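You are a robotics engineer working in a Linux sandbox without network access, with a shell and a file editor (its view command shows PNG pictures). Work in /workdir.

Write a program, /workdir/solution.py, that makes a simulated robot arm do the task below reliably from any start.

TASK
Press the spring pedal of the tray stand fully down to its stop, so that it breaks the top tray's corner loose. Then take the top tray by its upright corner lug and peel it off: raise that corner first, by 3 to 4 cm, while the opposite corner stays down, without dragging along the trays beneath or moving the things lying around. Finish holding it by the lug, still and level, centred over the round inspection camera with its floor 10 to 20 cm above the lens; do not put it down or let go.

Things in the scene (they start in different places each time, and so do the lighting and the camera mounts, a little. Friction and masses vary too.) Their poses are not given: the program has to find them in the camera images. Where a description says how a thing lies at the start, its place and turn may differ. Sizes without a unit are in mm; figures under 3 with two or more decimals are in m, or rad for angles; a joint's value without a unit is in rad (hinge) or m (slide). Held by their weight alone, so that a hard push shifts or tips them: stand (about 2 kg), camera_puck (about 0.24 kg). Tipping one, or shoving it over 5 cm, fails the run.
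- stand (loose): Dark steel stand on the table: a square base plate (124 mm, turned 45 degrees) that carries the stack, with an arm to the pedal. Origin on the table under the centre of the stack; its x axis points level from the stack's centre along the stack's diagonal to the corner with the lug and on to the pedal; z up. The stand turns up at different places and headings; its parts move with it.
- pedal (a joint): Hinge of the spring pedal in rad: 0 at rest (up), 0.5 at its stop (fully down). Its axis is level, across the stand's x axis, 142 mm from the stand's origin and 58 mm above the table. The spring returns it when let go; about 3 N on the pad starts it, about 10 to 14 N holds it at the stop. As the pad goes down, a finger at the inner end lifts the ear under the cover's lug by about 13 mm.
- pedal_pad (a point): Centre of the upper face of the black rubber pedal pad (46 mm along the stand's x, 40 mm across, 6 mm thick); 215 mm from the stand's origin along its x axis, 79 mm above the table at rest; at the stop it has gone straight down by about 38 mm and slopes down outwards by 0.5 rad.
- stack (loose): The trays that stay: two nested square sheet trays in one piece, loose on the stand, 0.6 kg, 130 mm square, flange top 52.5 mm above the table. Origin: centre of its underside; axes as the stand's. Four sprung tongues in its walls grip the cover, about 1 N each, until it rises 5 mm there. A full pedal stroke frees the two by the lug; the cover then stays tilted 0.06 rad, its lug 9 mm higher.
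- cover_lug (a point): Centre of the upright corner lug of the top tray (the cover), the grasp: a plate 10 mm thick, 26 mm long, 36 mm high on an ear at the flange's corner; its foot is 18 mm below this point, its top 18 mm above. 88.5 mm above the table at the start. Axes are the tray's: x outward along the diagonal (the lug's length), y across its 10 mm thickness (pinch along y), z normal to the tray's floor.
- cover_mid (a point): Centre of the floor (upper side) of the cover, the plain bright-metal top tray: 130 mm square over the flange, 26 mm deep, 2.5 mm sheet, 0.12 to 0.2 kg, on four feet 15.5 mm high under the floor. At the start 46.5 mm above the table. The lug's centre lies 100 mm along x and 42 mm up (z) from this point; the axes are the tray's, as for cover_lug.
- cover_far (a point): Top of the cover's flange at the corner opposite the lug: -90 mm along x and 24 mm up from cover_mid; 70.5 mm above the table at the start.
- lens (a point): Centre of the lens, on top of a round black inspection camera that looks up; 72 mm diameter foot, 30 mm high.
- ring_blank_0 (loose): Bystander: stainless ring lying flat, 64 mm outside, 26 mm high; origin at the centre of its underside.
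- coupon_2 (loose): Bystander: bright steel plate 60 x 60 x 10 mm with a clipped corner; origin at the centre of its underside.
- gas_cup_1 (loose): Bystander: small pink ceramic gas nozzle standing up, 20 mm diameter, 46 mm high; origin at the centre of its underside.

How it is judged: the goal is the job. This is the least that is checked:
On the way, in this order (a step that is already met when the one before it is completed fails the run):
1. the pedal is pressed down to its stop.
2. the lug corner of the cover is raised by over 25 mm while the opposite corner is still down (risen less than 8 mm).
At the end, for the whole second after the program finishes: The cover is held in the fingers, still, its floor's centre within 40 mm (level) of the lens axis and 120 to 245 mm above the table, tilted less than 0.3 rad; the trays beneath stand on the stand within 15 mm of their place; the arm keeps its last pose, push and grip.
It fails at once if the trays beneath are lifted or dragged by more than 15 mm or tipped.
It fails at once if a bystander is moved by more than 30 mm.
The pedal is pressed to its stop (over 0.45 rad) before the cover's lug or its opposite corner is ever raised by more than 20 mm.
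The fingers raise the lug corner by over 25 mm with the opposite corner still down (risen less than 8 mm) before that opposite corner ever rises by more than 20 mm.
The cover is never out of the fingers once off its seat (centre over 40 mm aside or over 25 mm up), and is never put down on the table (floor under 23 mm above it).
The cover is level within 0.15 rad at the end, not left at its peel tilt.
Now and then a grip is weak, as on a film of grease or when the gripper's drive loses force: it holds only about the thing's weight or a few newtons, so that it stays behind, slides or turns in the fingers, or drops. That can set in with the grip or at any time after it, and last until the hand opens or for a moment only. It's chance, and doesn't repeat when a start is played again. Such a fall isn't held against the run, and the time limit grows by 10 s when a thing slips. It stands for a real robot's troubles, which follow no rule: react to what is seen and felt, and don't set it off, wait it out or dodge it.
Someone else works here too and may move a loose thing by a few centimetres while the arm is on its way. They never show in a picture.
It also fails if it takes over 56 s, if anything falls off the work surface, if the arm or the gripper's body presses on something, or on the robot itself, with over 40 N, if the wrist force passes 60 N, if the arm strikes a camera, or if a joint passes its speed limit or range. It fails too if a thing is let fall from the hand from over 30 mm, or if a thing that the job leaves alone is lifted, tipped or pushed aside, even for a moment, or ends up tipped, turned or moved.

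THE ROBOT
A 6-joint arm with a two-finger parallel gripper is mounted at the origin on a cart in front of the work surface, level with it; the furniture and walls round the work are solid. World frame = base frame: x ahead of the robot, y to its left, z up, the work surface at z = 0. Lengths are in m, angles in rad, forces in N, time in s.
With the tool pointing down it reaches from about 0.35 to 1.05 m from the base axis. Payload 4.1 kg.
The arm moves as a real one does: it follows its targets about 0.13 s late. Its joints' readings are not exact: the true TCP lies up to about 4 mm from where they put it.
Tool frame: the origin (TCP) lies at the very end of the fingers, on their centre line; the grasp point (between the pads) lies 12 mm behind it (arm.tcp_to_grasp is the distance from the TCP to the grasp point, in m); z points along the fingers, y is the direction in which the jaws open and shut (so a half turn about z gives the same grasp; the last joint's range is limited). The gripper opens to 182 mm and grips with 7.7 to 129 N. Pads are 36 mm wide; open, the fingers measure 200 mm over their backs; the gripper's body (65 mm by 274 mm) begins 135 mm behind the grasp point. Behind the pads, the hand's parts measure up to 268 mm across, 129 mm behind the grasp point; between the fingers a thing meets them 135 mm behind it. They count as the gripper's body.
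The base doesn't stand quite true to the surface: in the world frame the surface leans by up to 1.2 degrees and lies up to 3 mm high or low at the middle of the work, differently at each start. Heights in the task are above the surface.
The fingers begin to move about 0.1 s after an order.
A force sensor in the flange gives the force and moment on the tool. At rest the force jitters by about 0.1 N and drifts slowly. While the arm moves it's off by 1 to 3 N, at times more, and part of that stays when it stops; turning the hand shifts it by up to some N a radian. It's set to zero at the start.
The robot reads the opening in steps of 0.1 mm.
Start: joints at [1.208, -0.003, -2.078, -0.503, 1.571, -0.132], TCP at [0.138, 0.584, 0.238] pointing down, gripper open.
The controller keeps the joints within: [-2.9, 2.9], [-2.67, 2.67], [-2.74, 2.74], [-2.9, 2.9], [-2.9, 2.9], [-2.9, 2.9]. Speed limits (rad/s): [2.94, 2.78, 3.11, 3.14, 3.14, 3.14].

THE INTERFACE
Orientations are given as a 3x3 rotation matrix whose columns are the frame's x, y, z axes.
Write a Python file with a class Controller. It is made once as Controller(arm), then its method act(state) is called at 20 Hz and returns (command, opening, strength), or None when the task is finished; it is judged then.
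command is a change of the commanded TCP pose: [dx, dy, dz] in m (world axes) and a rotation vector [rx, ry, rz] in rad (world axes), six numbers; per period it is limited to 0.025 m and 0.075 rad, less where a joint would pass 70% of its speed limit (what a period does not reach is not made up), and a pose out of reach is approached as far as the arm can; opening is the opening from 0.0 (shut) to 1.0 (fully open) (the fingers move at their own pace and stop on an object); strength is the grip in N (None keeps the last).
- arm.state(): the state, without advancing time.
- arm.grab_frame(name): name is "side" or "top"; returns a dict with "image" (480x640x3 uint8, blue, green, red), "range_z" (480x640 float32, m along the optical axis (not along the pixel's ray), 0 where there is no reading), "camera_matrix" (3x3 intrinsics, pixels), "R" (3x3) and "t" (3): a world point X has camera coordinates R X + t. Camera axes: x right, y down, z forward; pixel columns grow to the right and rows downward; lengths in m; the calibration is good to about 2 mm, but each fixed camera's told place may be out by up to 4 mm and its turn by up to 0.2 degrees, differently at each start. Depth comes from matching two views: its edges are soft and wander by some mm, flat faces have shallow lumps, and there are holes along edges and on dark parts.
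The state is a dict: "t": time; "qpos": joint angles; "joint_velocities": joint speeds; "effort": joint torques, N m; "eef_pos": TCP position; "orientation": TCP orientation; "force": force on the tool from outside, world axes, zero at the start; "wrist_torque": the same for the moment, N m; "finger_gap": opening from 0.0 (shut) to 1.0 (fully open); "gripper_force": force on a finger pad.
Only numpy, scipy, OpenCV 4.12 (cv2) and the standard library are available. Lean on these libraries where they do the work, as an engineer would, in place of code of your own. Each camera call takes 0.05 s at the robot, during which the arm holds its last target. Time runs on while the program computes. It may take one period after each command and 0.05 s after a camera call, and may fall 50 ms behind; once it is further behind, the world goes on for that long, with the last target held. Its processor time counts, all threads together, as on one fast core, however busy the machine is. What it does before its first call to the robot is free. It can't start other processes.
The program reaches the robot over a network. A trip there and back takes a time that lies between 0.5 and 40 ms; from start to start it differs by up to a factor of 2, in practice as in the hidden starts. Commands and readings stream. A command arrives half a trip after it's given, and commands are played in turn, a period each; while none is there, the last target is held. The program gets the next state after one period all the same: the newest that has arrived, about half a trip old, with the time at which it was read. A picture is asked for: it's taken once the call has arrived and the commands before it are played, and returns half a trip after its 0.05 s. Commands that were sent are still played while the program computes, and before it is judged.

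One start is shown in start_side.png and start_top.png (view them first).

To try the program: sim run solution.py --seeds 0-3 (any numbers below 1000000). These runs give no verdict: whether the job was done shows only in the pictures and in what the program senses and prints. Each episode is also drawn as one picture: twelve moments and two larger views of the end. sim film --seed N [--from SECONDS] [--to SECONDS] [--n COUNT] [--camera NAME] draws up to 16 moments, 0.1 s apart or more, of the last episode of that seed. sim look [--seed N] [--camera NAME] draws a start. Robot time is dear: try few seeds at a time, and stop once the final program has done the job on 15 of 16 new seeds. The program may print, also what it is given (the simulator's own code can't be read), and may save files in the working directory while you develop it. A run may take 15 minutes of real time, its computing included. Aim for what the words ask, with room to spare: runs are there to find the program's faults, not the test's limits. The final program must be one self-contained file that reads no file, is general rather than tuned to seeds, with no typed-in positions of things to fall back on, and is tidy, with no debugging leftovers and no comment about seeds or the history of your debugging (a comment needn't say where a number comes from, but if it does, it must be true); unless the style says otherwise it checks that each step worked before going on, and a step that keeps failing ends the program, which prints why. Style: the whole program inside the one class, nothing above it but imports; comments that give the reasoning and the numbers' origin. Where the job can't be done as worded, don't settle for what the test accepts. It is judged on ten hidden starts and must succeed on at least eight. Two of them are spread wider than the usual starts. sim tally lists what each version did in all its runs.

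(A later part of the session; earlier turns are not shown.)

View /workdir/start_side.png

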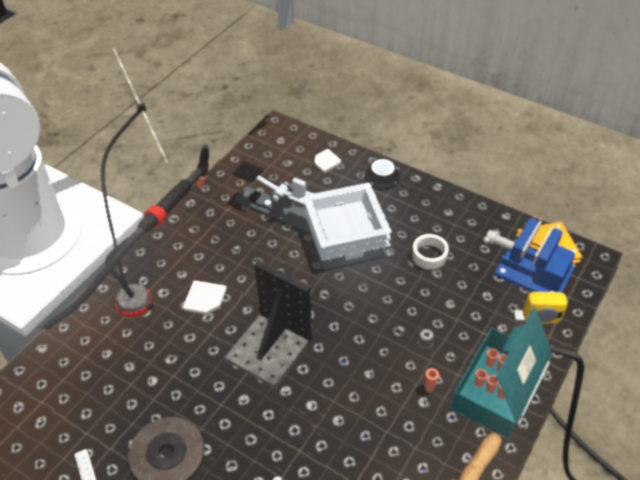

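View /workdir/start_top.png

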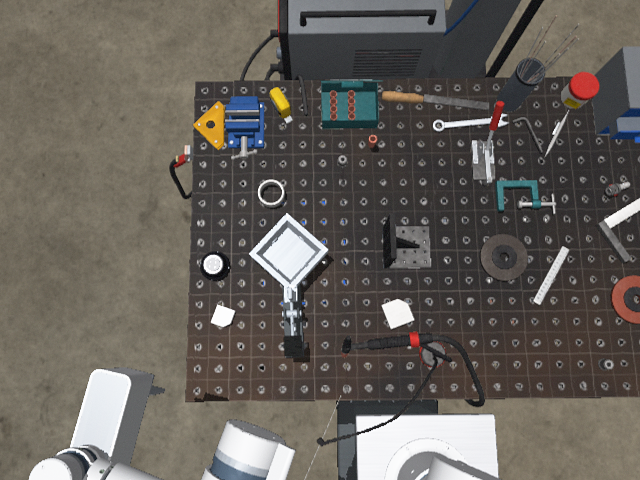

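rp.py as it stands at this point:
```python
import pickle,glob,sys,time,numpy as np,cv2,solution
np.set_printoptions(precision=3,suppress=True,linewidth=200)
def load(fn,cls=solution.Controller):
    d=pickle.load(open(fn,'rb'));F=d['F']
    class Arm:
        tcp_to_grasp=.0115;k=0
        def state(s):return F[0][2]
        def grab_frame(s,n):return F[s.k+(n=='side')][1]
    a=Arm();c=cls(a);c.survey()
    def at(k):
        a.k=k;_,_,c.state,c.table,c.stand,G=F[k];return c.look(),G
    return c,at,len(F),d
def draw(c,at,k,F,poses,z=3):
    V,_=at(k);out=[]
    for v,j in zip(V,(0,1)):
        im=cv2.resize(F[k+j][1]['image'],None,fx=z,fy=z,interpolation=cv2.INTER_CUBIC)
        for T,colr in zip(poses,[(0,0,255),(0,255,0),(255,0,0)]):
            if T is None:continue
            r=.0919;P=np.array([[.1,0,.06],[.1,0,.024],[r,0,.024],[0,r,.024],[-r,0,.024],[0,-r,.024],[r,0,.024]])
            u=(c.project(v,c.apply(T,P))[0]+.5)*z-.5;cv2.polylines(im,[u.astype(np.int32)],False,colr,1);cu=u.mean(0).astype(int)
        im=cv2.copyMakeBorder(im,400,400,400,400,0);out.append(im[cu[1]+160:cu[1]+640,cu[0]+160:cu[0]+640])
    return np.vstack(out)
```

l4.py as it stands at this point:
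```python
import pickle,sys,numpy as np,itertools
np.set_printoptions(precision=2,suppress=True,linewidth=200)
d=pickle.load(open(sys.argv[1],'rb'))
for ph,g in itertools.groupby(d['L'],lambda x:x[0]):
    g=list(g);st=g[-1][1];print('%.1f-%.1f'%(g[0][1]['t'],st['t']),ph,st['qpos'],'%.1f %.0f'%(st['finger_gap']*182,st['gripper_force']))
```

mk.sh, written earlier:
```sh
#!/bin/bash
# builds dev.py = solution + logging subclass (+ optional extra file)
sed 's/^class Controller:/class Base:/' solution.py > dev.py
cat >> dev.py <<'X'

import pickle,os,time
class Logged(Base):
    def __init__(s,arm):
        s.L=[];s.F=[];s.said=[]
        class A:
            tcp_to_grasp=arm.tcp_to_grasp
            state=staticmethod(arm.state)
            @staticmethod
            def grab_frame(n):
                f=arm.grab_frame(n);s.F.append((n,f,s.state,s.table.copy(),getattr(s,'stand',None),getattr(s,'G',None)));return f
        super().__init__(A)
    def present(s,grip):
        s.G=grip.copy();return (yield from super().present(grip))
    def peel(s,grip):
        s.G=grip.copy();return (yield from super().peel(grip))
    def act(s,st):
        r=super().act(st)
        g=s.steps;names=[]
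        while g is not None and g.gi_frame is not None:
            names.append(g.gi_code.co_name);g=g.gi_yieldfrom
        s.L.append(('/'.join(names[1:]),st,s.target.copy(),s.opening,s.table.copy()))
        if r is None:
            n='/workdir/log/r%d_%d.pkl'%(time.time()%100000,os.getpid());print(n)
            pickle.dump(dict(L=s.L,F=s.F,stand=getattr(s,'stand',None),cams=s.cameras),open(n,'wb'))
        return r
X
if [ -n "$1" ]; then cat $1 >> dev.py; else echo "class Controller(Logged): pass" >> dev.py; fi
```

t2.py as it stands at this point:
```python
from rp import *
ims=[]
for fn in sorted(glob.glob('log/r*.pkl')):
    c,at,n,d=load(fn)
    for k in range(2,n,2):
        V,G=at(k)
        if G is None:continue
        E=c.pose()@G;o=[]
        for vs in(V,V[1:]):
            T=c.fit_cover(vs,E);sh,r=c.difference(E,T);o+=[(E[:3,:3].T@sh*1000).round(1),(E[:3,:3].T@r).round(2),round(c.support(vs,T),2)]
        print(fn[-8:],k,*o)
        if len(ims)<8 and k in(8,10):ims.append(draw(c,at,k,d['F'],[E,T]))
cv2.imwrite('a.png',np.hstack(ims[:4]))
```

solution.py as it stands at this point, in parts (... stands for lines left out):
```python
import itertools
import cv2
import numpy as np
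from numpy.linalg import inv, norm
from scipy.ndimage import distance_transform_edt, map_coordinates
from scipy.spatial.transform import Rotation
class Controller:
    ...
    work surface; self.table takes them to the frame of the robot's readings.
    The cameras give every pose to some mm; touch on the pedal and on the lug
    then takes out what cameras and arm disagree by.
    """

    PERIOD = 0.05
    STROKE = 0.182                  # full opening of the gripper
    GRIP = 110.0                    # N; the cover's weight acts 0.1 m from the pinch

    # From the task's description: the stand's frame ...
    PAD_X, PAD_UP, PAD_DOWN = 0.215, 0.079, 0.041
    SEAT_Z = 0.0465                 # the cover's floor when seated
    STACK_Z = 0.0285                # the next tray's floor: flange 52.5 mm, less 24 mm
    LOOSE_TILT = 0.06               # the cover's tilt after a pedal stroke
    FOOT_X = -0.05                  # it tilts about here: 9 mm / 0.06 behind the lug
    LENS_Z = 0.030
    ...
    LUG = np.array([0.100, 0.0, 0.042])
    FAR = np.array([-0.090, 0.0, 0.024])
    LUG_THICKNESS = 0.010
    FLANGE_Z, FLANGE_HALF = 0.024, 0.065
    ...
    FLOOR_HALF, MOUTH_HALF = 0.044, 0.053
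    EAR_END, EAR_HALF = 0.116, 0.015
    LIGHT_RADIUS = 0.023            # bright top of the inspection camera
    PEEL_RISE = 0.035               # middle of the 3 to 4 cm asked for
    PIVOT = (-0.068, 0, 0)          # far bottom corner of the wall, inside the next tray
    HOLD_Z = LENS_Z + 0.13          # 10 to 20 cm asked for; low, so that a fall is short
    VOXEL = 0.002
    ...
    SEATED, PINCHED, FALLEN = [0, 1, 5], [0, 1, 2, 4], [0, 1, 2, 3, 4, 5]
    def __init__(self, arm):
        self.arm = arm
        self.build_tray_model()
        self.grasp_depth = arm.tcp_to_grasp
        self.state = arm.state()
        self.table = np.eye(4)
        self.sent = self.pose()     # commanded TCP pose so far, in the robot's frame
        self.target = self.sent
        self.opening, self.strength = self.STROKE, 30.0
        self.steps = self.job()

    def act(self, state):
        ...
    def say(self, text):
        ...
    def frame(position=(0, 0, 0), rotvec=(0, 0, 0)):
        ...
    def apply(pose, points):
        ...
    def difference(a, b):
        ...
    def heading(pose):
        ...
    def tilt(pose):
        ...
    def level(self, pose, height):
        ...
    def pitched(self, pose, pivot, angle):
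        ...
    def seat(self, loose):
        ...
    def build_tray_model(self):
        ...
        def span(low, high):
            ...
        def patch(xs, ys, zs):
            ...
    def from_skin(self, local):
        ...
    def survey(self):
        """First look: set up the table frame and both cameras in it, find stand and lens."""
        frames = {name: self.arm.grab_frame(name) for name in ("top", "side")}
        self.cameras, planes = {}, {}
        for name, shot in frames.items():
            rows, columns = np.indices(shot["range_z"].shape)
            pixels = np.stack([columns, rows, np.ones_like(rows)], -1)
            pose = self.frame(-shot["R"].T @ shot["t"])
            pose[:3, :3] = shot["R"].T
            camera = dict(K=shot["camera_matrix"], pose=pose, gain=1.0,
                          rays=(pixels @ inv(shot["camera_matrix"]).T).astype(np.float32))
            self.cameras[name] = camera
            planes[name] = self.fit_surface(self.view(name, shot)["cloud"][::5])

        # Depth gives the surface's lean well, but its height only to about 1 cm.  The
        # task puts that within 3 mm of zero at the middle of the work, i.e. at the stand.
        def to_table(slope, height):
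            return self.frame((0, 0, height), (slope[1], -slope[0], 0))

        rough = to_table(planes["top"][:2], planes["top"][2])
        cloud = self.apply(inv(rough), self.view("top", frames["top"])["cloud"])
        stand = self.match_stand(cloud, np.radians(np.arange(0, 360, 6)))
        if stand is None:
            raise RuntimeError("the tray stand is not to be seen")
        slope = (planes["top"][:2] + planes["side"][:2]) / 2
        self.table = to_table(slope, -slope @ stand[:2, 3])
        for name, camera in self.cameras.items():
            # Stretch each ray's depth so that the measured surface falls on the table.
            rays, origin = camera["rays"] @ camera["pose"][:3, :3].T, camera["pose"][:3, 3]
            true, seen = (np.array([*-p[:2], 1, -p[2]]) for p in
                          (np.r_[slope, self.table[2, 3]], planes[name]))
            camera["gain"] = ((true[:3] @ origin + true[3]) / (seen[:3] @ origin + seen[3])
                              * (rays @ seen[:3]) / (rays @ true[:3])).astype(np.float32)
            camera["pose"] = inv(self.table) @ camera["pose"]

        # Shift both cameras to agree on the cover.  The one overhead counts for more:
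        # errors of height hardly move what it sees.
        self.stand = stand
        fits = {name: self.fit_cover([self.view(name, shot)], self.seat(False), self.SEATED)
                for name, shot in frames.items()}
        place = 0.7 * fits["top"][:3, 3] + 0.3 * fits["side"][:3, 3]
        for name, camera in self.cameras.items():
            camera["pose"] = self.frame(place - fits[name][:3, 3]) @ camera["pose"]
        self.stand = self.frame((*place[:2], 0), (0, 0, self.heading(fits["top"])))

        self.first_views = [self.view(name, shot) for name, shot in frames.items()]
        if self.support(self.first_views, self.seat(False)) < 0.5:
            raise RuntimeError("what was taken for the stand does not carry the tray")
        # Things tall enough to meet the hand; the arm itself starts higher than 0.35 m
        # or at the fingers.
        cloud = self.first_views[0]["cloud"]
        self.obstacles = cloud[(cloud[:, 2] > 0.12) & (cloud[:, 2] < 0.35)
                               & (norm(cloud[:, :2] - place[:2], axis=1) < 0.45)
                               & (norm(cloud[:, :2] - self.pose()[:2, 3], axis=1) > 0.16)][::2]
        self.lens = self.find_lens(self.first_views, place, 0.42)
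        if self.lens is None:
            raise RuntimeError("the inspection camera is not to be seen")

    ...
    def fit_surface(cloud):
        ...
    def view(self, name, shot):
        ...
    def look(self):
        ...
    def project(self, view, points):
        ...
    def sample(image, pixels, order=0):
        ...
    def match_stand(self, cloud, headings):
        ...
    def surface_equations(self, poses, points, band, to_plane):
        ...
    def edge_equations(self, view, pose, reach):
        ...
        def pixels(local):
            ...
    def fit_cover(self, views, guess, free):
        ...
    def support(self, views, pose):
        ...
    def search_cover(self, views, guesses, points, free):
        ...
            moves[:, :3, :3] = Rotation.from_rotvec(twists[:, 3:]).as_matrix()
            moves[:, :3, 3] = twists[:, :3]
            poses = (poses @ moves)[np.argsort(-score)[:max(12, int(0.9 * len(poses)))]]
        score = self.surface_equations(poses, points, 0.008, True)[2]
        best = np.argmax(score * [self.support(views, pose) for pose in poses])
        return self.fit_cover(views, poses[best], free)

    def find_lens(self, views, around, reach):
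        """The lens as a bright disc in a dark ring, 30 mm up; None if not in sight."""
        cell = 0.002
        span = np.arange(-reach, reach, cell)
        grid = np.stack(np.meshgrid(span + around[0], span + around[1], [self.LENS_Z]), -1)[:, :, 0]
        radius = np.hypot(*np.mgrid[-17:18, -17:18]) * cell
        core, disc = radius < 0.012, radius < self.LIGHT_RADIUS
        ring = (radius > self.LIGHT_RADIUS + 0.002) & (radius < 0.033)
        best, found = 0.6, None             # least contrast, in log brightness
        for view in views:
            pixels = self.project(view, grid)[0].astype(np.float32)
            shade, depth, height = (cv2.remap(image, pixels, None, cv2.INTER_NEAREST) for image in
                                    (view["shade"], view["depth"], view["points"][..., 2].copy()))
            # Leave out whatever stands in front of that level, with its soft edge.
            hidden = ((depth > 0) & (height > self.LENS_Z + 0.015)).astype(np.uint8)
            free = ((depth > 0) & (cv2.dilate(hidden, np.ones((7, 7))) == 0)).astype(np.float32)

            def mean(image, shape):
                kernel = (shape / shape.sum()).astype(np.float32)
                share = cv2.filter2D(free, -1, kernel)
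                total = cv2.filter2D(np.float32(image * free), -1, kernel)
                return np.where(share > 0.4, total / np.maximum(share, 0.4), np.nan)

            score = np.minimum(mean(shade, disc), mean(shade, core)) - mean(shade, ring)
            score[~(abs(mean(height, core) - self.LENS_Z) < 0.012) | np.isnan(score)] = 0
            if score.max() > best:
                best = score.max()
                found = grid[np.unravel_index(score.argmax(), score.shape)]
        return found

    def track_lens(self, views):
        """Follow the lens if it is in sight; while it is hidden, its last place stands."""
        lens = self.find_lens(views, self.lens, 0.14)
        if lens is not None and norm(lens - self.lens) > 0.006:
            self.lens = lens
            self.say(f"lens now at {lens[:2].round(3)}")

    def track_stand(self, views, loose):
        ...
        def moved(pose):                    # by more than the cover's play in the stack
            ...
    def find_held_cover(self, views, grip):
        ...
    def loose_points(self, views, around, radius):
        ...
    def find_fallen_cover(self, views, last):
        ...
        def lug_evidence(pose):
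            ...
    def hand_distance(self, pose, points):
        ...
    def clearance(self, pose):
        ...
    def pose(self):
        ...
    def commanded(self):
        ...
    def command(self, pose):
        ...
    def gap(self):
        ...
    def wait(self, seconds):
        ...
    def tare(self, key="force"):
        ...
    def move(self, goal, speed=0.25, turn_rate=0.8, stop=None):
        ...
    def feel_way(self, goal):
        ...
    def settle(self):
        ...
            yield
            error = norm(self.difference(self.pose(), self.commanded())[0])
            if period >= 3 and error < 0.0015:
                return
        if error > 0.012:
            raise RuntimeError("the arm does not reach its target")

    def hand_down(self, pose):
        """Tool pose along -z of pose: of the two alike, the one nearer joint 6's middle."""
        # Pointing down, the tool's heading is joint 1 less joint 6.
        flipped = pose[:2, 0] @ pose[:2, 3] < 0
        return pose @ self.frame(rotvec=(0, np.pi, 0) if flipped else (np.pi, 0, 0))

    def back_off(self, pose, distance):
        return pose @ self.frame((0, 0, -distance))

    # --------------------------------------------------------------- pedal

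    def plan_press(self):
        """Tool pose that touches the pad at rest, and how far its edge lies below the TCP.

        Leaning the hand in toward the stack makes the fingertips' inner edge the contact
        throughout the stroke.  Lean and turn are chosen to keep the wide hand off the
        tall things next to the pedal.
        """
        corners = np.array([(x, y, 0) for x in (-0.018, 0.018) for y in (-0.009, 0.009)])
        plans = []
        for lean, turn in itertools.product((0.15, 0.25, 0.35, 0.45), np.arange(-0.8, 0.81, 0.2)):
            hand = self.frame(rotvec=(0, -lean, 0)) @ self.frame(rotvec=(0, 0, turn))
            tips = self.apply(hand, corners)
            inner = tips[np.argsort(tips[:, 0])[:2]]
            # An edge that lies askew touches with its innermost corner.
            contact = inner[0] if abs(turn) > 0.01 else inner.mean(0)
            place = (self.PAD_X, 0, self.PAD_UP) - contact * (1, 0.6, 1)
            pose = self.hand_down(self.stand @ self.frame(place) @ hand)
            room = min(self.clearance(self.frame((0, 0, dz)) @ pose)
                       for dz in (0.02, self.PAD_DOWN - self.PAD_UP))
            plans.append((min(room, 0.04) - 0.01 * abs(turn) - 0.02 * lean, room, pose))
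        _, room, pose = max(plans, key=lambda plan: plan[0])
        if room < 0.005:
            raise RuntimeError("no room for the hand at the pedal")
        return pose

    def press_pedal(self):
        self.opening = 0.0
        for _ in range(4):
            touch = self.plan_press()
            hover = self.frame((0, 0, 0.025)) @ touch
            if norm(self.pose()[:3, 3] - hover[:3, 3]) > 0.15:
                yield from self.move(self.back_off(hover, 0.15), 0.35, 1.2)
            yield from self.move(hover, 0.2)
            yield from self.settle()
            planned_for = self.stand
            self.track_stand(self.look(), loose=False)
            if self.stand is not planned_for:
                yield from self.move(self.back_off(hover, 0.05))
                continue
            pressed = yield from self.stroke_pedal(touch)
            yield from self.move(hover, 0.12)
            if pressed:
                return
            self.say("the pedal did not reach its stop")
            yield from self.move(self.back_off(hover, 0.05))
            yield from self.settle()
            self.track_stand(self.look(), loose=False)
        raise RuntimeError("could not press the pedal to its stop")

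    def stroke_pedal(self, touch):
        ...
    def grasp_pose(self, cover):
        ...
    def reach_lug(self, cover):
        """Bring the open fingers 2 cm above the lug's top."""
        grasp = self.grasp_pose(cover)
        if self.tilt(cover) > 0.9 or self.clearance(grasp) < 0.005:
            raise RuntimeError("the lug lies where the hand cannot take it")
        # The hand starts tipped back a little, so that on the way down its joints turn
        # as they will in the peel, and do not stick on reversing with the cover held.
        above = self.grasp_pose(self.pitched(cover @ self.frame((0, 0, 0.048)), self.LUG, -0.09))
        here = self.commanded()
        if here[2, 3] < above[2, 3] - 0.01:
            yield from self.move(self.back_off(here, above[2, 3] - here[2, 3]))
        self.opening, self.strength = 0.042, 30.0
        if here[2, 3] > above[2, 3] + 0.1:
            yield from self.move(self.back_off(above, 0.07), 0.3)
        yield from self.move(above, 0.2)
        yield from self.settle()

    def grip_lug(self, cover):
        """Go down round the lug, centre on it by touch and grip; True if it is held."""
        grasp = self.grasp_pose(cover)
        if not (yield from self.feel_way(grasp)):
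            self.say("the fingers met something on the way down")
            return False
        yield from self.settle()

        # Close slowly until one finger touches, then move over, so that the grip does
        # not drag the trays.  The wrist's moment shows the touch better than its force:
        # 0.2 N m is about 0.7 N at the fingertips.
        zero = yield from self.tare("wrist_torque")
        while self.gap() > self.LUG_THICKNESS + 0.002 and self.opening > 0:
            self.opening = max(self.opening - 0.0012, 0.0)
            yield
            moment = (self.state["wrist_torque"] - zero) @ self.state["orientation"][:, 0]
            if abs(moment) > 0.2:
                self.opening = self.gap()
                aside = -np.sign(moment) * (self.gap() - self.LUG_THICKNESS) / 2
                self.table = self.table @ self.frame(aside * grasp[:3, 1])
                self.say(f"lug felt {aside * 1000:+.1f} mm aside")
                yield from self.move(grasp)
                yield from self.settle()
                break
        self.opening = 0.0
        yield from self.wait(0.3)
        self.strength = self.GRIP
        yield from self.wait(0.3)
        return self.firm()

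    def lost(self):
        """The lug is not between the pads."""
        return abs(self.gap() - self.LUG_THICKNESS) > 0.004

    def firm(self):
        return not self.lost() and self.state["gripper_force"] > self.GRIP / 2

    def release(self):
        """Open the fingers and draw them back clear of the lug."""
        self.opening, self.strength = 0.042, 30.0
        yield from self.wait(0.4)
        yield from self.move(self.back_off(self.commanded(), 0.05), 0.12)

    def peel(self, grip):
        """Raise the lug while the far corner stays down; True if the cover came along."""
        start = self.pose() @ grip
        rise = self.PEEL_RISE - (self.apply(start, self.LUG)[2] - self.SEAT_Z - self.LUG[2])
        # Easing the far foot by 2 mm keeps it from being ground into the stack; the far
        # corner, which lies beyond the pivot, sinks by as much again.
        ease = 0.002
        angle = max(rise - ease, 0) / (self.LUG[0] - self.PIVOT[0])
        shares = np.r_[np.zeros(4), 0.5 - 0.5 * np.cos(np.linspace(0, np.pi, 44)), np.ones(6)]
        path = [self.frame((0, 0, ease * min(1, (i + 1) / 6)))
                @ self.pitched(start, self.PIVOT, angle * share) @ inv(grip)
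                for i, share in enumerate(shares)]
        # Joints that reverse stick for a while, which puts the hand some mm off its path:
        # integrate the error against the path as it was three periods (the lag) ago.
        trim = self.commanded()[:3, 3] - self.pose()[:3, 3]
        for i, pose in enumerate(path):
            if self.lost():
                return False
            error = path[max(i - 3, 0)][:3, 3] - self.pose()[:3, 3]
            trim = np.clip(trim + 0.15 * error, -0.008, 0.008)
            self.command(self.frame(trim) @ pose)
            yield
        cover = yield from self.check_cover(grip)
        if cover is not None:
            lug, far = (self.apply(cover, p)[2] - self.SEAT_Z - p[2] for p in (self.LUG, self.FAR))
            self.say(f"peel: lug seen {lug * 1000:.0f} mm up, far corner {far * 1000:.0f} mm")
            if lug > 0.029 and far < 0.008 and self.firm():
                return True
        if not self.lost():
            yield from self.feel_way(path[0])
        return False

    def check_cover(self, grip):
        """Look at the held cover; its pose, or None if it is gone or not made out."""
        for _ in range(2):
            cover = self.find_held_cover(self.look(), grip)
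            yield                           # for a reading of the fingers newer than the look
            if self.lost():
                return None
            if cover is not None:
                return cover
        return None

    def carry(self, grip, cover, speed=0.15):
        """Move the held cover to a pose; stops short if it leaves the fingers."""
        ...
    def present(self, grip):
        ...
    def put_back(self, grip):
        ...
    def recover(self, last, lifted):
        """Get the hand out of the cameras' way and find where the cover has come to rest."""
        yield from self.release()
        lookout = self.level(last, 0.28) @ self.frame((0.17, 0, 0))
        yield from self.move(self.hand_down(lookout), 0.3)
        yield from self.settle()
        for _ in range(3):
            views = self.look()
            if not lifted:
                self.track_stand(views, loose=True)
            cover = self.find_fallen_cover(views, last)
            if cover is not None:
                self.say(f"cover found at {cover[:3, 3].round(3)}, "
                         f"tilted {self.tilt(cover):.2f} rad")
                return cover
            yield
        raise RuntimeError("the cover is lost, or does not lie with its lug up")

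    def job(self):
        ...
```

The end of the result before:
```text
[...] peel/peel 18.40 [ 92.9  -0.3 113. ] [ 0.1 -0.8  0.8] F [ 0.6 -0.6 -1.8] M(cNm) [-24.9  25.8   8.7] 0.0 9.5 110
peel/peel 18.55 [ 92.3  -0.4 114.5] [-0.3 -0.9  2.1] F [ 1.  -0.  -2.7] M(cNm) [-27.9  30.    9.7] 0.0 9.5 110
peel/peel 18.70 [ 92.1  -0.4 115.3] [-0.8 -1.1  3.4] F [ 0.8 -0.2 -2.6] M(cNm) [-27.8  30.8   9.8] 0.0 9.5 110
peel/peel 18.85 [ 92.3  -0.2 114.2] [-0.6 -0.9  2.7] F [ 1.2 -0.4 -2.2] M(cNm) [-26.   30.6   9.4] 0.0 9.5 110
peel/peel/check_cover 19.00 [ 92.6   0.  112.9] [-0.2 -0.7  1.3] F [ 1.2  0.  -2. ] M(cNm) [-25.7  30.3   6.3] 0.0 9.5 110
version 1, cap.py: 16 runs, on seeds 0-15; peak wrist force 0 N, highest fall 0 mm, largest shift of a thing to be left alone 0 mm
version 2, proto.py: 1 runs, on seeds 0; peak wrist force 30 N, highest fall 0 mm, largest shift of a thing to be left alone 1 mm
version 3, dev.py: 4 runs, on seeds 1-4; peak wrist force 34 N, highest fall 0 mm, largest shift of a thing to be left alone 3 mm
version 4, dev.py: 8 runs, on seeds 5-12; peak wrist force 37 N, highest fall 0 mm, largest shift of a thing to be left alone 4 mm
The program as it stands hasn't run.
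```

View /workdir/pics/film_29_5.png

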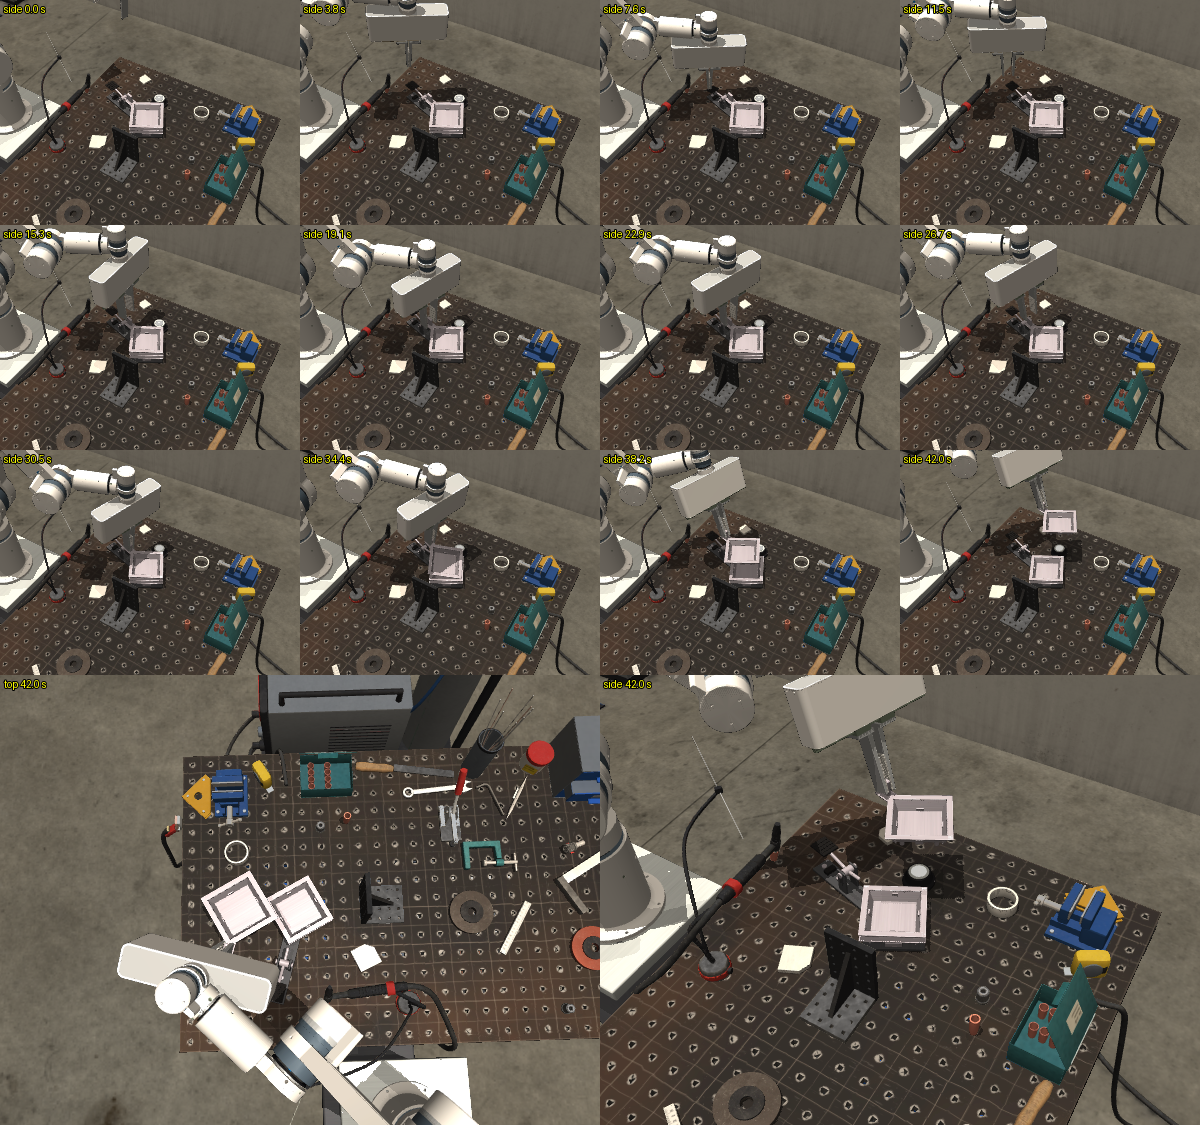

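```bash
cd /workdir; cat > ed.py <<'E'
s=open('solution.py').read()
def R(a,b):
    global s
    assert s.count(a)==1,(s.count(a),a)
    s=s.replace(a,b)
def between(a,b,new):
    global s
    i=s.index(a);j=s.index(b,i) if b else len(s);s=s[:i]+new+s[j:]
def save():open('solution.py','w').write(s)
E
python3 - <<'E'
from ed import *
between('    def hand_down','    def back_off','''    def hand_down(self, pose):
        """Tool pose along -z of pose.  Of the two alike, the one that keeps joint 6
        nearer its middle and, less so, nearer where it is."""
        def cost(tool):
            # Pointing down, the tool's heading is joint 1 less joint 6.
            turn = np.arctan2(tool[1, 3], tool[0, 3]) - self.heading(tool)
            joint = (turn + np.pi) % (2 * np.pi) - np.pi
            return abs(joint) + 0.5 * abs(joint - self.state["qpos"][5])

        return min((pose @ self.frame(rotvec=flip) for flip in ((0, np.pi, 0), (np.pi, 0, 0))),
                   key=cost)

''')
R('''        plans = []
''','''        # The same way round as the hand will be at the lug.
        down = inv(self.stand) @ self.hand_down(self.stand)
        plans = []
''')
R('pose = self.hand_down(self.stand @ self.frame(place) @ hand)','pose = self.stand @ self.frame(place) @ hand @ down')
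R('''        self.opening = 0.0
        yield from self.wait(0.3)
        self.strength = self.GRIP
        yield from self.wait(0.3)
        return self.firm()
''','''        for _ in range(2):
            self.opening = 0.0
            yield from self.wait(0.3)
            self.strength = self.GRIP
            yield from self.wait(0.3)
            if self.firm() or self.lost():
                break
            self.say(f"the grip reaches only {self.state['gripper_force']:.0f} N; gripping anew")
            yield from self.open_fingers()
        return self.firm()
''')
between('    def release','    def peel','''    def open_fingers(self):
        self.opening, self.strength = self.OPEN, self.LIGHT_GRIP
        yield from self.wait(0.5)

''')
R('''        yield from self.release()
''','''        yield from self.open_fingers()
        yield from self.move(self.back_off(self.commanded(), 0.05), 0.12)
''')
R('self.opening, self.strength = 0.042, 30.0','self.opening, self.strength = self.OPEN, self.LIGHT_GRIP')
R('self.STROKE, 30.0','self.STROKE, self.LIGHT_GRIP')
R('''    GRIP = 110.0 ''','''    OPEN = 0.042                    # 16 mm to spare on each side of the lug
    LIGHT_GRIP = 30.0               # N, until the pads lie on the lug
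    GRIP = 110.0 ''')
save()
E
cat > t4.py <<'E'
from rp import *
def tri(fs,px):
    A=np.zeros((3,3));b=np.zeros(3)
    for f,p in zip(fs,px):
        o=-f['R'].T@f['t'];r=f['R'].T@np.linalg.solve(f['camera_matrix'],[*p,1]);r/=np.linalg.norm(r);M=np.eye(3)-np.outer(r,r);A+=M;b+=M@o
    return np.linalg.solve(A,b)
if len(sys.argv)<2:
  d=pickle.load(open(sorted(glob.glob('data/*'))[0],'rb'));fs=[d['top'][0],d['side'][0]]
  print('cap',tri(fs,[(351,343),(205,142)]),'wire tip',tri(fs,[(343,402),(166,159)]),'clamp',tri(fs,[(322,449),(138,104)]))
for fn in sys.argv[1:] or sorted(glob.glob('log/r*.pkl')):
    c,at,n,d=load(fn);r=[]
    for ph,st,cmd,op,tab in d['L'][::2]:
        c.state=st;c.table=tab;r.append((c.clearance(c.pose()),ph,st['t']))
    q=np.array([l[1]['qpos'] for l in d['L']])
    print(fn,'%.3f %s %.1f'%min(r),c.obstacles.max(0),q[:,2].min().round(2),q[:,5].min().round(2),q[:,5].max().round(2))
E
OMP_NUM_THREADS=1 python3 t4.py
cat > inj.py <<'E'
class Controller(Logged):
    # test harness: lets the cover go at a chosen point of the carry
    MODES=[('drop',0.6),('drop',2.6),('drop',4.2),('drop',5.2),('weak',0.3),('weak',3.8),('drop',3.6),('drop',4.7)]
    def __init__(s,arm):
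        k=0
        while True:
            try:os.mkdir('/workdir/cnt/%d'%k);break
            except FileExistsError:k+=1
        s.mode=s.MODES[k%len(s.MODES)];print(s.mode);s.t0=None;s.over=False
        super().__init__(arm)
    def act(s,st):
        r=super().act(st)
        if r is None or s.over:return r
        if s.t0 is None and 'present' in s.L[-1][0]:s.t0=st['t']
        if s.t0 is not None and st['t']>s.t0+s.mode[1]:
            if s.opening>.02:s.over=True;return r
            if s.mode[0]=='weak':return r[0],r[1],7.7
            if not hasattr(s,'t1'):s.t1=st['t']
            if st['t']<s.t1+.6:return r[0],.0103/.182,7.7
            s.over=True
        return r
E
mkdir -p cnt; ./mk.sh inj.py; sim run dev.py --seeds 20-25
```

```text
cap [0.322 0.185 0.24 ] wire tip [0.207 0.198 0.137] clamp [0.123 0.241 0.199]
log/r17747_1287.pkl 0.037 press_pedal/move 10.0 [0.912 0.193 0.206] -2.4 -0.13 1.14
log/r17749_1285.pkl 0.048 press_pedal/move 10.5 [0.919 0.197 0.215] -2.48 -0.13 0.51
log/r17752_1286.pkl 0.045 press_pedal/move 10.6 [0.91  0.186 0.218] -2.45 -0.13 0.88
log/r17752_1289.pkl 0.053 press_pedal/move 10.5 [0.904 0.195 0.218] -2.37 -0.13 1.15
log/r18081_1450.pkl 0.036 press_pedal/move 10.0 [0.917 0.196 0.216] -2.44 -0.13 0.9
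log/r18087_1451.pkl 0.055 press_pedal/move 9.6 [0.912 0.192 0.217] -2.54 -1.69 1.12
log/r18102_1453.pkl 0.036 press_pedal/move 10.5 [0.913 0.191 0.213] -2.47 -0.13 0.52
log/r18112_1448.pkl 0.031 present/present/carry/move 38.8 [0.908 0.193 0.214] -2.6 -1.77 1.05
log/r18136_1497.pkl 0.051 press_pedal/move 9.8 [0.911 0.191 0.208] -2.41 -0.13 1.02
log/r18144_1488.pkl 0.038 reach_lug/move 10.9 [0.914 0.195 0.205] -2.49 -0.13 0.46
log/r18153_1512.pkl 0.061 press_pedal/move 11.6 [0.901 0.188 0.216] -2.4 -0.13 1.26
log/r18164_1521.pkl 0.061 press_pedal/move 10.7 [0.592 0.196 0.214] -2.44 -0.13 1.18
seed 20: ran (43.93 s, 3.06 s of it while the program computed)
  peaks (forces smoothed over 0.04 s; joint_speed as a share of its limit): {'wrist_N': 32.17, 'joint_speed': 0.25}; upsets: ['camera_puck was moved 26 mm at 12.6 s']
  printed:
    ('drop', 2.6)
      0.0 s  stand at [0.538 0.276], heading 3.03; lens at [0.538 0.472]
     10.4 s  pedal at its stop, -3.0 mm from where expected
     13.6 s  lens now at [0.516 0.488]
     20.9 s  peel: lug seen 33 mm up, far corner -1 mm
     23.4 s  cover seen 217 mm from the lens axis, 81 mm above it, tilted 0.00 rad
     24.3 s  the cover is not held as it should be; taking it anew
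     26.6 s  cover found at [0.535 0.274 0.051], tilted 0.08 rad
     33.0 s  the grip reaches only 4 N; gripping anew
     37.1 s  peel: lug seen 35 mm up, far corner -6 mm
     39.7 s  cover seen 218 mm from the lens axis, 79 mm above it, tilted 0.02 rad
     42.6 s  cover seen 1 mm from the lens axis, 130 mm above it, tilted 0.00 rad
     42.6 s  done
    /workdir/log/r18396_1665.pkl
seed 21: ran (38.93 s, 2.39 s of it while the program computed)
  peaks (forces smoothed over 0.04 s; joint_speed as a share of its limit): {'wrist_N': 32.45, 'joint_speed': 0.24}
  printed:
    ('drop', 0.6)
      0.0 s  stand at [0.592 0.267], heading 2.71; lens at [0.52  0.411]
     10.3 s  pedal at its stop, -0.6 mm from where expected
     20.2 s  peel: lug seen 35 mm up, far corner -3 mm
     21.7 s  the cover is not held as it should be; taking it anew
     23.7 s  cover found at [0.59  0.267 0.052], tilted 0.02 rad
     32.9 s  peel: lug seen 31 mm up, far corner -8 mm
     35.3 s  cover seen 159 mm from the lens axis, 75 mm above it, tilted 0.04 rad
     37.6 s  cover seen 1 mm from the lens axis, 130 mm above it, tilted 0.01 rad
     37.6 s  done
    /workdir/log/r18383_1667.pkl
seed 22: ran (26.41 s, 1.73 s of it while the program computed)
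  peaks (forces smoothed over 0.04 s; joint_speed as a share of its limit): {'wrist_N': 34.78, 'joint_speed': 0.25}
  printed:
    ('drop', 4.2)
      0.0 s  stand at [0.542 0.318], heading 3.13; lens at [0.474 0.46 ]
      9.4 s  pedal at its stop, -5.6 mm from where expected
     19.6 s  peel: lug seen 33 mm up, far corner -6 mm
     22.4 s  cover seen 158 mm from the lens axis, 82 mm above it, tilted 0.01 rad
    Stopped at 25.0 s: the cover is in the fingers but cannot be made out
    /workdir/log/r18358_1669.pkl
seed 23: ran (27.57 s, 2.22 s of it while the program computed)
  peaks (forces smoothed over 0.04 s; joint_speed as a share of its limit): {'wrist_N': 32.06, 'joint_speed': 0.28}; upsets: ['camera_puck was moved 27 mm at 5.7 s']
  printed:
    ('drop', 5.2)
      0.0 s  stand at [0.562 0.257], heading 2.73; lens at [0.574 0.401]
     11.0 s  pedal at its stop, +0.2 mm from where expected
     13.9 s  lens now at [0.592 0.419]
     21.3 s  peel: lug seen 35 mm up, far corner -6 mm
     23.9 s  cover seen 167 mm from the lens axis, 82 mm above it, tilted 0.00 rad
     26.3 s  cover seen 1 mm from the lens axis, 132 mm above it, tilted 0.00 rad
     26.3 s  done
    /workdir/log/r18359_1670.pkl
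seed 24: ran (27.76 s, 1.48 s of it while the program computed)
  peaks (forces smoothed over 0.04 s; joint_speed as a share of its limit): {'wrist_N': 34.4, 'joint_speed': 0.26}; upsets: ['camera_puck was moved 35 mm at 3.6 s']
  printed:
    ('weak', 0.3)
      0.0 s  stand at [0.575 0.275], heading 3.02; lens at [0.515 0.441]
      9.0 s  pedal at its stop, -2.2 mm from where expected
     11.6 s  lens now at [0.483 0.427]
     19.0 s  peel: lug seen 33 mm up, far corner -5 mm
     21.3 s  lens now at [0.395 0.457]
     21.7 s  cover seen 255 mm from the lens axis, 81 mm above it, tilted 0.01 rad
     24.6 s  lens now at [0.483 0.427]
     24.9 s  cover seen 92 mm from the lens axis, 130 mm above it, tilted 0.00 rad
     26.4 s  cover seen 0 mm from the lens axis, 131 mm above it, tilted 0.01 rad
     26.4 s  done
    /workdir/log/r18433_1699.pkl
seed 25: ran (25.9 s, 1.48 s of it while the program computed)
  peaks (forces smoothed over 0.04 s; joint_speed as a share of its limit): {'wrist_N': 31.74, 'joint_speed': 0.24}
  printed:
    ('weak', 3.8)
      0.0 s  stand at [0.566 0.287], heading 2.92; lens at [0.502 0.455]
      9.6 s  pedal at its stop, -4.5 mm from where expected
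     19.4 s  peel: lug seen 33 mm up, far corner -6 mm
     21.7 s  lens now at [0.496 0.463]
     22.0 s  cover seen 189 mm from the lens axis, 81 mm above it, tilted 0.01 rad
     24.2 s  lens now at [0.502 0.459]
     24.6 s  cover seen 6 mm from the lens axis, 131 mm above it, tilted 0.01 rad
     24.6 s  done
    /workdir/log/r18434_1703.pkl
seed 20 drawn, picture: /workdir/pics/film_35_20.png
seed 21 drawn, picture: /workdir/pics/film_35_21.png
seed 22 drawn, picture: /workdir/pics/film_35_22.png
seed 23 drawn, picture: /workdir/pics/film_35_23.png
seed 24 drawn, picture: /workdir/pics/film_35_24.png
seed 25 drawn, picture: /workdir/pics/film_35_25.png
6 run
```

```bash
cd /workdir; python3 l4.py log/r18358_1669.pkl | tail -8; cat > t5.py <<'E'
from rp import *
c,at,n,d=load('log/r18358_1669.pkl');V,G=at(n-2);a=draw(c,at,n-2,d['F'],[c.pose()@G])
c,at,n,d=load('log/r18433_1699.pkl');F=d['F']
b=np.vstack([cv2.resize(F[k][1]['image'][y:y+240,x:x+320],None,fx=2,fy=2) for k,y,x in((8,150,120),(9,60,230))])
cv2.imwrite('a.png',np.hstack([a,b]))
E
python3 t5.py; sim film --seed 22 --from 23.8 --to 26.4 --n 12
```

View /workdir/a.png

View /workdir/pics/part_22_0.png

```text
19.3-19.3 peel/peel/check_cover [ 0.43  0.16 -2.16 -0.56  1.66  0.43] 9.5 110
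19.6-21.4 present/present/carry/move [ 0.47  0.04 -2.28 -0.73  1.59  0.49] 9.5 110
21.4-21.9 present/present/settle [ 0.48  0.04 -2.31 -0.77  1.57  0.5 ] 9.5 110
21.9-21.9 present/present/check_cover [ 0.48  0.04 -2.31 -0.77  1.57  0.5 ] 9.5 110
22.4-24.1 present/present/carry/move [ 0.76  0.06 -2.15 -0.64  1.57  0.77] 10.2 0
24.1-24.3 present/present/settle [ 0.76  0.06 -2.15 -0.64  1.56  0.78] 10.3 0
24.3-24.7 present/present/check_cover [ 0.76  0.06 -2.15 -0.64  1.56  0.78] 10.3 0
25.0-25.0  [ 0.76  0.06 -2.15 -0.64  1.56  0.78] 10.3 0
picture: /workdir/pics/part_1_22.png
```

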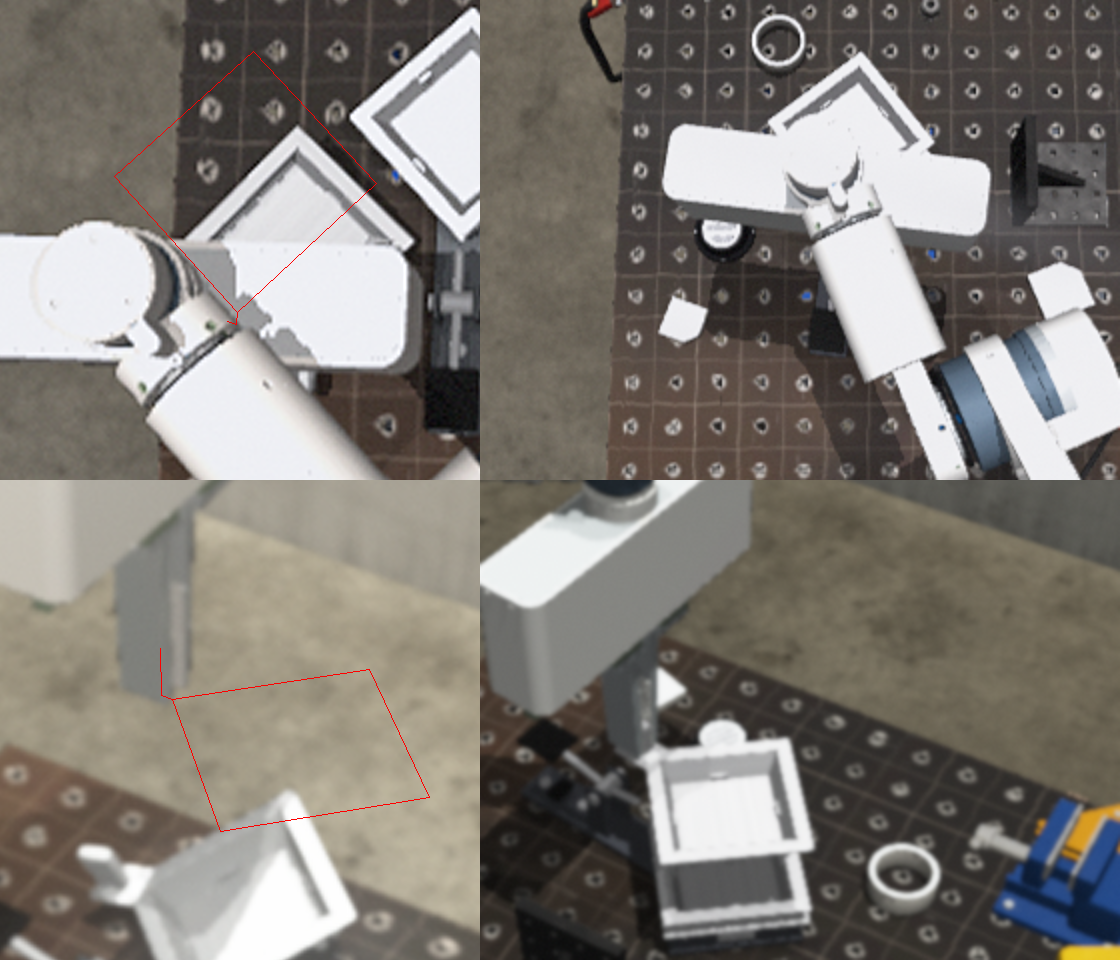

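```text
The path /workdir/pics/part_22_0.png does not exist. Please provide a valid path.
```

```bash
cd /workdir; python3 - <<'E'
from ed import *
R('''            if self.lost():
                return False
            if cover is None:
                raise RuntimeError("the cover is in the fingers but cannot be made out")
''','''            if cover is None and self.firm():
                raise RuntimeError("the cover is in the fingers but cannot be made out")
            if cover is None:
                return False
''')
R('''    def find_lens(self, views, around, reach):
        """The lens as a bright disc in a dark ring, 30 mm up; None if not in sight."""
        cell = 0.002
        span = np.arange(-reach, reach, cell)
''','''    def find_lens(self, views, around, reach):
        """The lens as a bright disc in a dark ring, 30 mm up; None if not in sight."""
        cell = 0.002
        span = np.arange(-reach - 0.04, reach + 0.04, cell)
''')
R('''            score[~(abs(mean(height, core) - self.LENS_Z) < 0.012) | np.isnan(score)] = 0
''','''            score[~(abs(mean(height, core) - self.LENS_Z) < 0.011) | np.isnan(score)] = 0
            score[norm(grid[..., :2] - around[:2], axis=-1) > reach] = 0
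''')
R('share > 0.4, total / np.maximum(share, 0.4)','share > 0.5, total / np.maximum(share, 0.5)')
R('place, 0.42)','place, 0.38)')
R('''        lens = self.find_lens(views, self.lens, 0.14)
''','''        # It is moved by a few cm at most; anything farther off is some other bright thing.
        lens = self.find_lens(views, self.lens, 0.065)
''')
save()
E
cat > t6.py <<'E'
from rp import *
for fn in sorted(glob.glob('log/r*.pkl')):
    c,at,n,d=load(fn);l0=c.lens.copy();o=[]
    for k in range(2,n,2):
        V,G=at(k);l=c.find_lens(V,c.lens,.065)
        if l is not None:c.lens=l
        o.append('-' if l is None else '%d,%d'%tuple(np.round((l-l0)[:2]*1000)))
    print(fn[-8:],*o)
E
OMP_NUM_THREADS=1 python3 t6.py
sed -i "s/MODES=.*/MODES=[('drop',4.1),('drop',3.5),('drop',4.6),('drop',3.8)]/; s/s.t1+.6/s.t1+.3/" inj.py; rm -rf cnt/*; ./mk.sh inj.py; sim run dev.py --seeds 22-25
```

```text
1287.pkl -3,1 16,-8 17,-9 16,-8 13,-7
1285.pkl 1,-1 0,0 1,1 - 0,0
1286.pkl -13,21 -14,22 -13,21 -14,22 -11,21 -12,18
1289.pkl -1,1 0,0 1,-1 -2,6 -1,1
1450.pkl -1,1 -2,0 -1,-1 -2,0 -1,-1 0,2 1,1
1451.pkl -1,1 -2,2 -1,-1 -2,0 -5,1 0,2 -1,1
1453.pkl -1,-1 -2,2 9,13 8,14 - - 9,13 8,14 9,13 8,14
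1448.pkl -1,3 0,2 -1,3 -2,4 - - 1,-1 0,0 1,1 0,0
1497.pkl -1,3 0,0 -1,1 0,0 -1,1 -2,2 -1,1
1488.pkl -1,-1 -20,-10 -19,-9 -18,-12 -31,-13 -30,-14 -19,-11 -18,-10
1512.pkl -1,1 0,0 1,1 0,0 1,1 -2,2 -3,1
1521.pkl -1,-1 0,-2 1,-1 - - 0,-2 -1,-1
1669.pkl 1,1 0,2 -1,3 - - - - -
1670.pkl 21,17 18,18 19,17 20,18 19,19 20,18 19,19
1667.pkl -1,-1 0,0 -1,-1 0,-2 -1,-1 2,-2 1,-1 0,-2 -1,-1
1665.pkl -1,1 -22,16 -21,15 -22,16 -23,17 -22,16 -21,15 -22,16 -23,17 -22,16 -23,15
1699.pkl -31,-15 -32,-14 -33,-13 -38,-6 -39,-3 -32,-14 -33,-13 -32,-14 -31,-13
1703.pkl -1,3 0,4 -1,1 -8,8 -7,11 0,4 -1,3
seed 22: ran (49.68 s, 2.68 s of it while the program computed)
  peaks (forces smoothed over 0.04 s; joint_speed as a share of its limit): {'wrist_N': 33.17, 'joint_speed': 0.68}
  printed:
    ('drop', 3.5)
      0.0 s  stand at [0.542 0.318], heading 3.13; lens at [0.474 0.46 ]
      9.7 s  pedal at its stop, -5.3 mm from where expected
     19.9 s  peel: lug seen 34 mm up, far corner -4 mm
     22.5 s  cover seen 158 mm from the lens axis, 82 mm above it, tilted 0.01 rad
     23.9 s  the cover is not held as it should be; taking it anew
     26.2 s  cover found at [0.445 0.414 0.029], tilted 0.23 rad
     30.3 s  the fingers met something on the way down
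     30.3 s  the cover is not held as it should be; taking it anew
     33.0 s  cover found at [0.445 0.414 0.029], tilted 0.22 rad
     36.5 s  the fingers met something on the way down
     36.5 s  the cover is not held as it should be; taking it anew
     39.1 s  cover found at [0.445 0.414 0.029], tilted 0.22 rad
     42.7 s  the fingers met something on the way down
     42.7 s  the cover is not held as it should be; taking it anew
     45.8 s  cover found at [0.445 0.414 0.029], tilted 0.22 rad
    Stopped at 48.4 s: the cover keeps slipping from the fingers
    /workdir/log/r18632_1837.pkl
seed 23: ran (28.02 s, 1.56 s of it while the program computed)
  peaks (forces smoothed over 0.04 s; joint_speed as a share of its limit): {'wrist_N': 31.66, 'joint_speed': 0.28}; upsets: ['camera_puck was moved 27 mm at 5.1 s']
  printed:
    ('drop', 4.6)
      0.0 s  stand at [0.562 0.257], heading 2.73; lens at [0.574 0.401]
     10.6 s  pedal at its stop, +0.2 mm from where expected
     13.5 s  lens now at [0.593 0.418]
     17.9 s  the grip reaches only 24 N; gripping anew
     21.8 s  peel: lug seen 35 mm up, far corner -6 mm
     24.4 s  cover seen 166 mm from the lens axis, 82 mm above it, tilted 0.00 rad
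     26.7 s  cover seen 1 mm from the lens axis, 132 mm above it, tilted 0.00 rad
     26.7 s  done
    /workdir/log/r18596_1842.pkl
seed 24: ran (38.44 s, 2.2 s of it while the program computed)
  peaks (forces smoothed over 0.04 s; joint_speed as a share of its limit): {'wrist_N': 34.86, 'joint_speed': 0.66}; upsets: ['camera_puck was moved 35 mm at 3.8 s']
  printed:
    ('drop', 4.1)
      0.0 s  stand at [0.575 0.275], heading 3.02; lens at [0.515 0.441]
      9.3 s  pedal at its stop, -2.2 mm from where expected
     11.9 s  lens now at [0.484 0.428]
     19.4 s  peel: lug seen 33 mm up, far corner -5 mm
     21.7 s  lens now at [0.479 0.433]
     22.0 s  cover seen 184 mm from the lens axis, 82 mm above it, tilted 0.00 rad
     24.0 s  the cover is not held as it should be; taking it anew
     26.5 s  cover found at [0.456 0.409 0.029], tilted 0.29 rad
     35.5 s  lens now at [0.488 0.426]
     35.9 s  cover seen 37 mm from the lens axis, 78 mm above it, tilted 0.01 rad
     37.1 s  cover seen 1 mm from the lens axis, 131 mm above it, tilted 0.00 rad
     37.1 s  done
    /workdir/log/r18615_1839.pkl
seed 25: ran (42.04 s, 2.13 s of it while the program computed)
  peaks (forces smoothed over 0.04 s; joint_speed as a share of its limit): {'wrist_N': 31.75, 'joint_speed': 0.7}
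  printed:
    ('drop', 3.8)
      0.0 s  stand at [0.566 0.287], heading 2.92; lens at [0.502 0.455]
      9.7 s  pedal at its stop, -4.5 mm from where expected
     19.7 s  peel: lug seen 32 mm up, far corner -6 mm
     21.9 s  lens now at [0.493 0.466]
     22.3 s  cover seen 193 mm from the lens axis, 81 mm above it, tilted 0.01 rad
     24.0 s  the cover is not held as it should be; taking it anew
     26.4 s  cover found at [0.497 0.405 0.033], tilted 0.44 rad
     38.5 s  cover seen 52 mm from the lens axis, 81 mm above it, tilted 0.03 rad
     40.4 s  lens now at [0.502 0.459]
     40.7 s  cover seen 14 mm from the lens axis, 134 mm above it, tilted 0.03 rad
     40.7 s  done
    /workdir/log/r18618_1841.pkl
seed 22 drawn, picture: /workdir/pics/film_39_22.png
seed 23 drawn, picture: /workdir/pics/film_39_23.png
seed 24 drawn, picture: /workdir/pics/film_39_24.png
seed 25 drawn, picture: /workdir/pics/film_39_25.png
4 run
```

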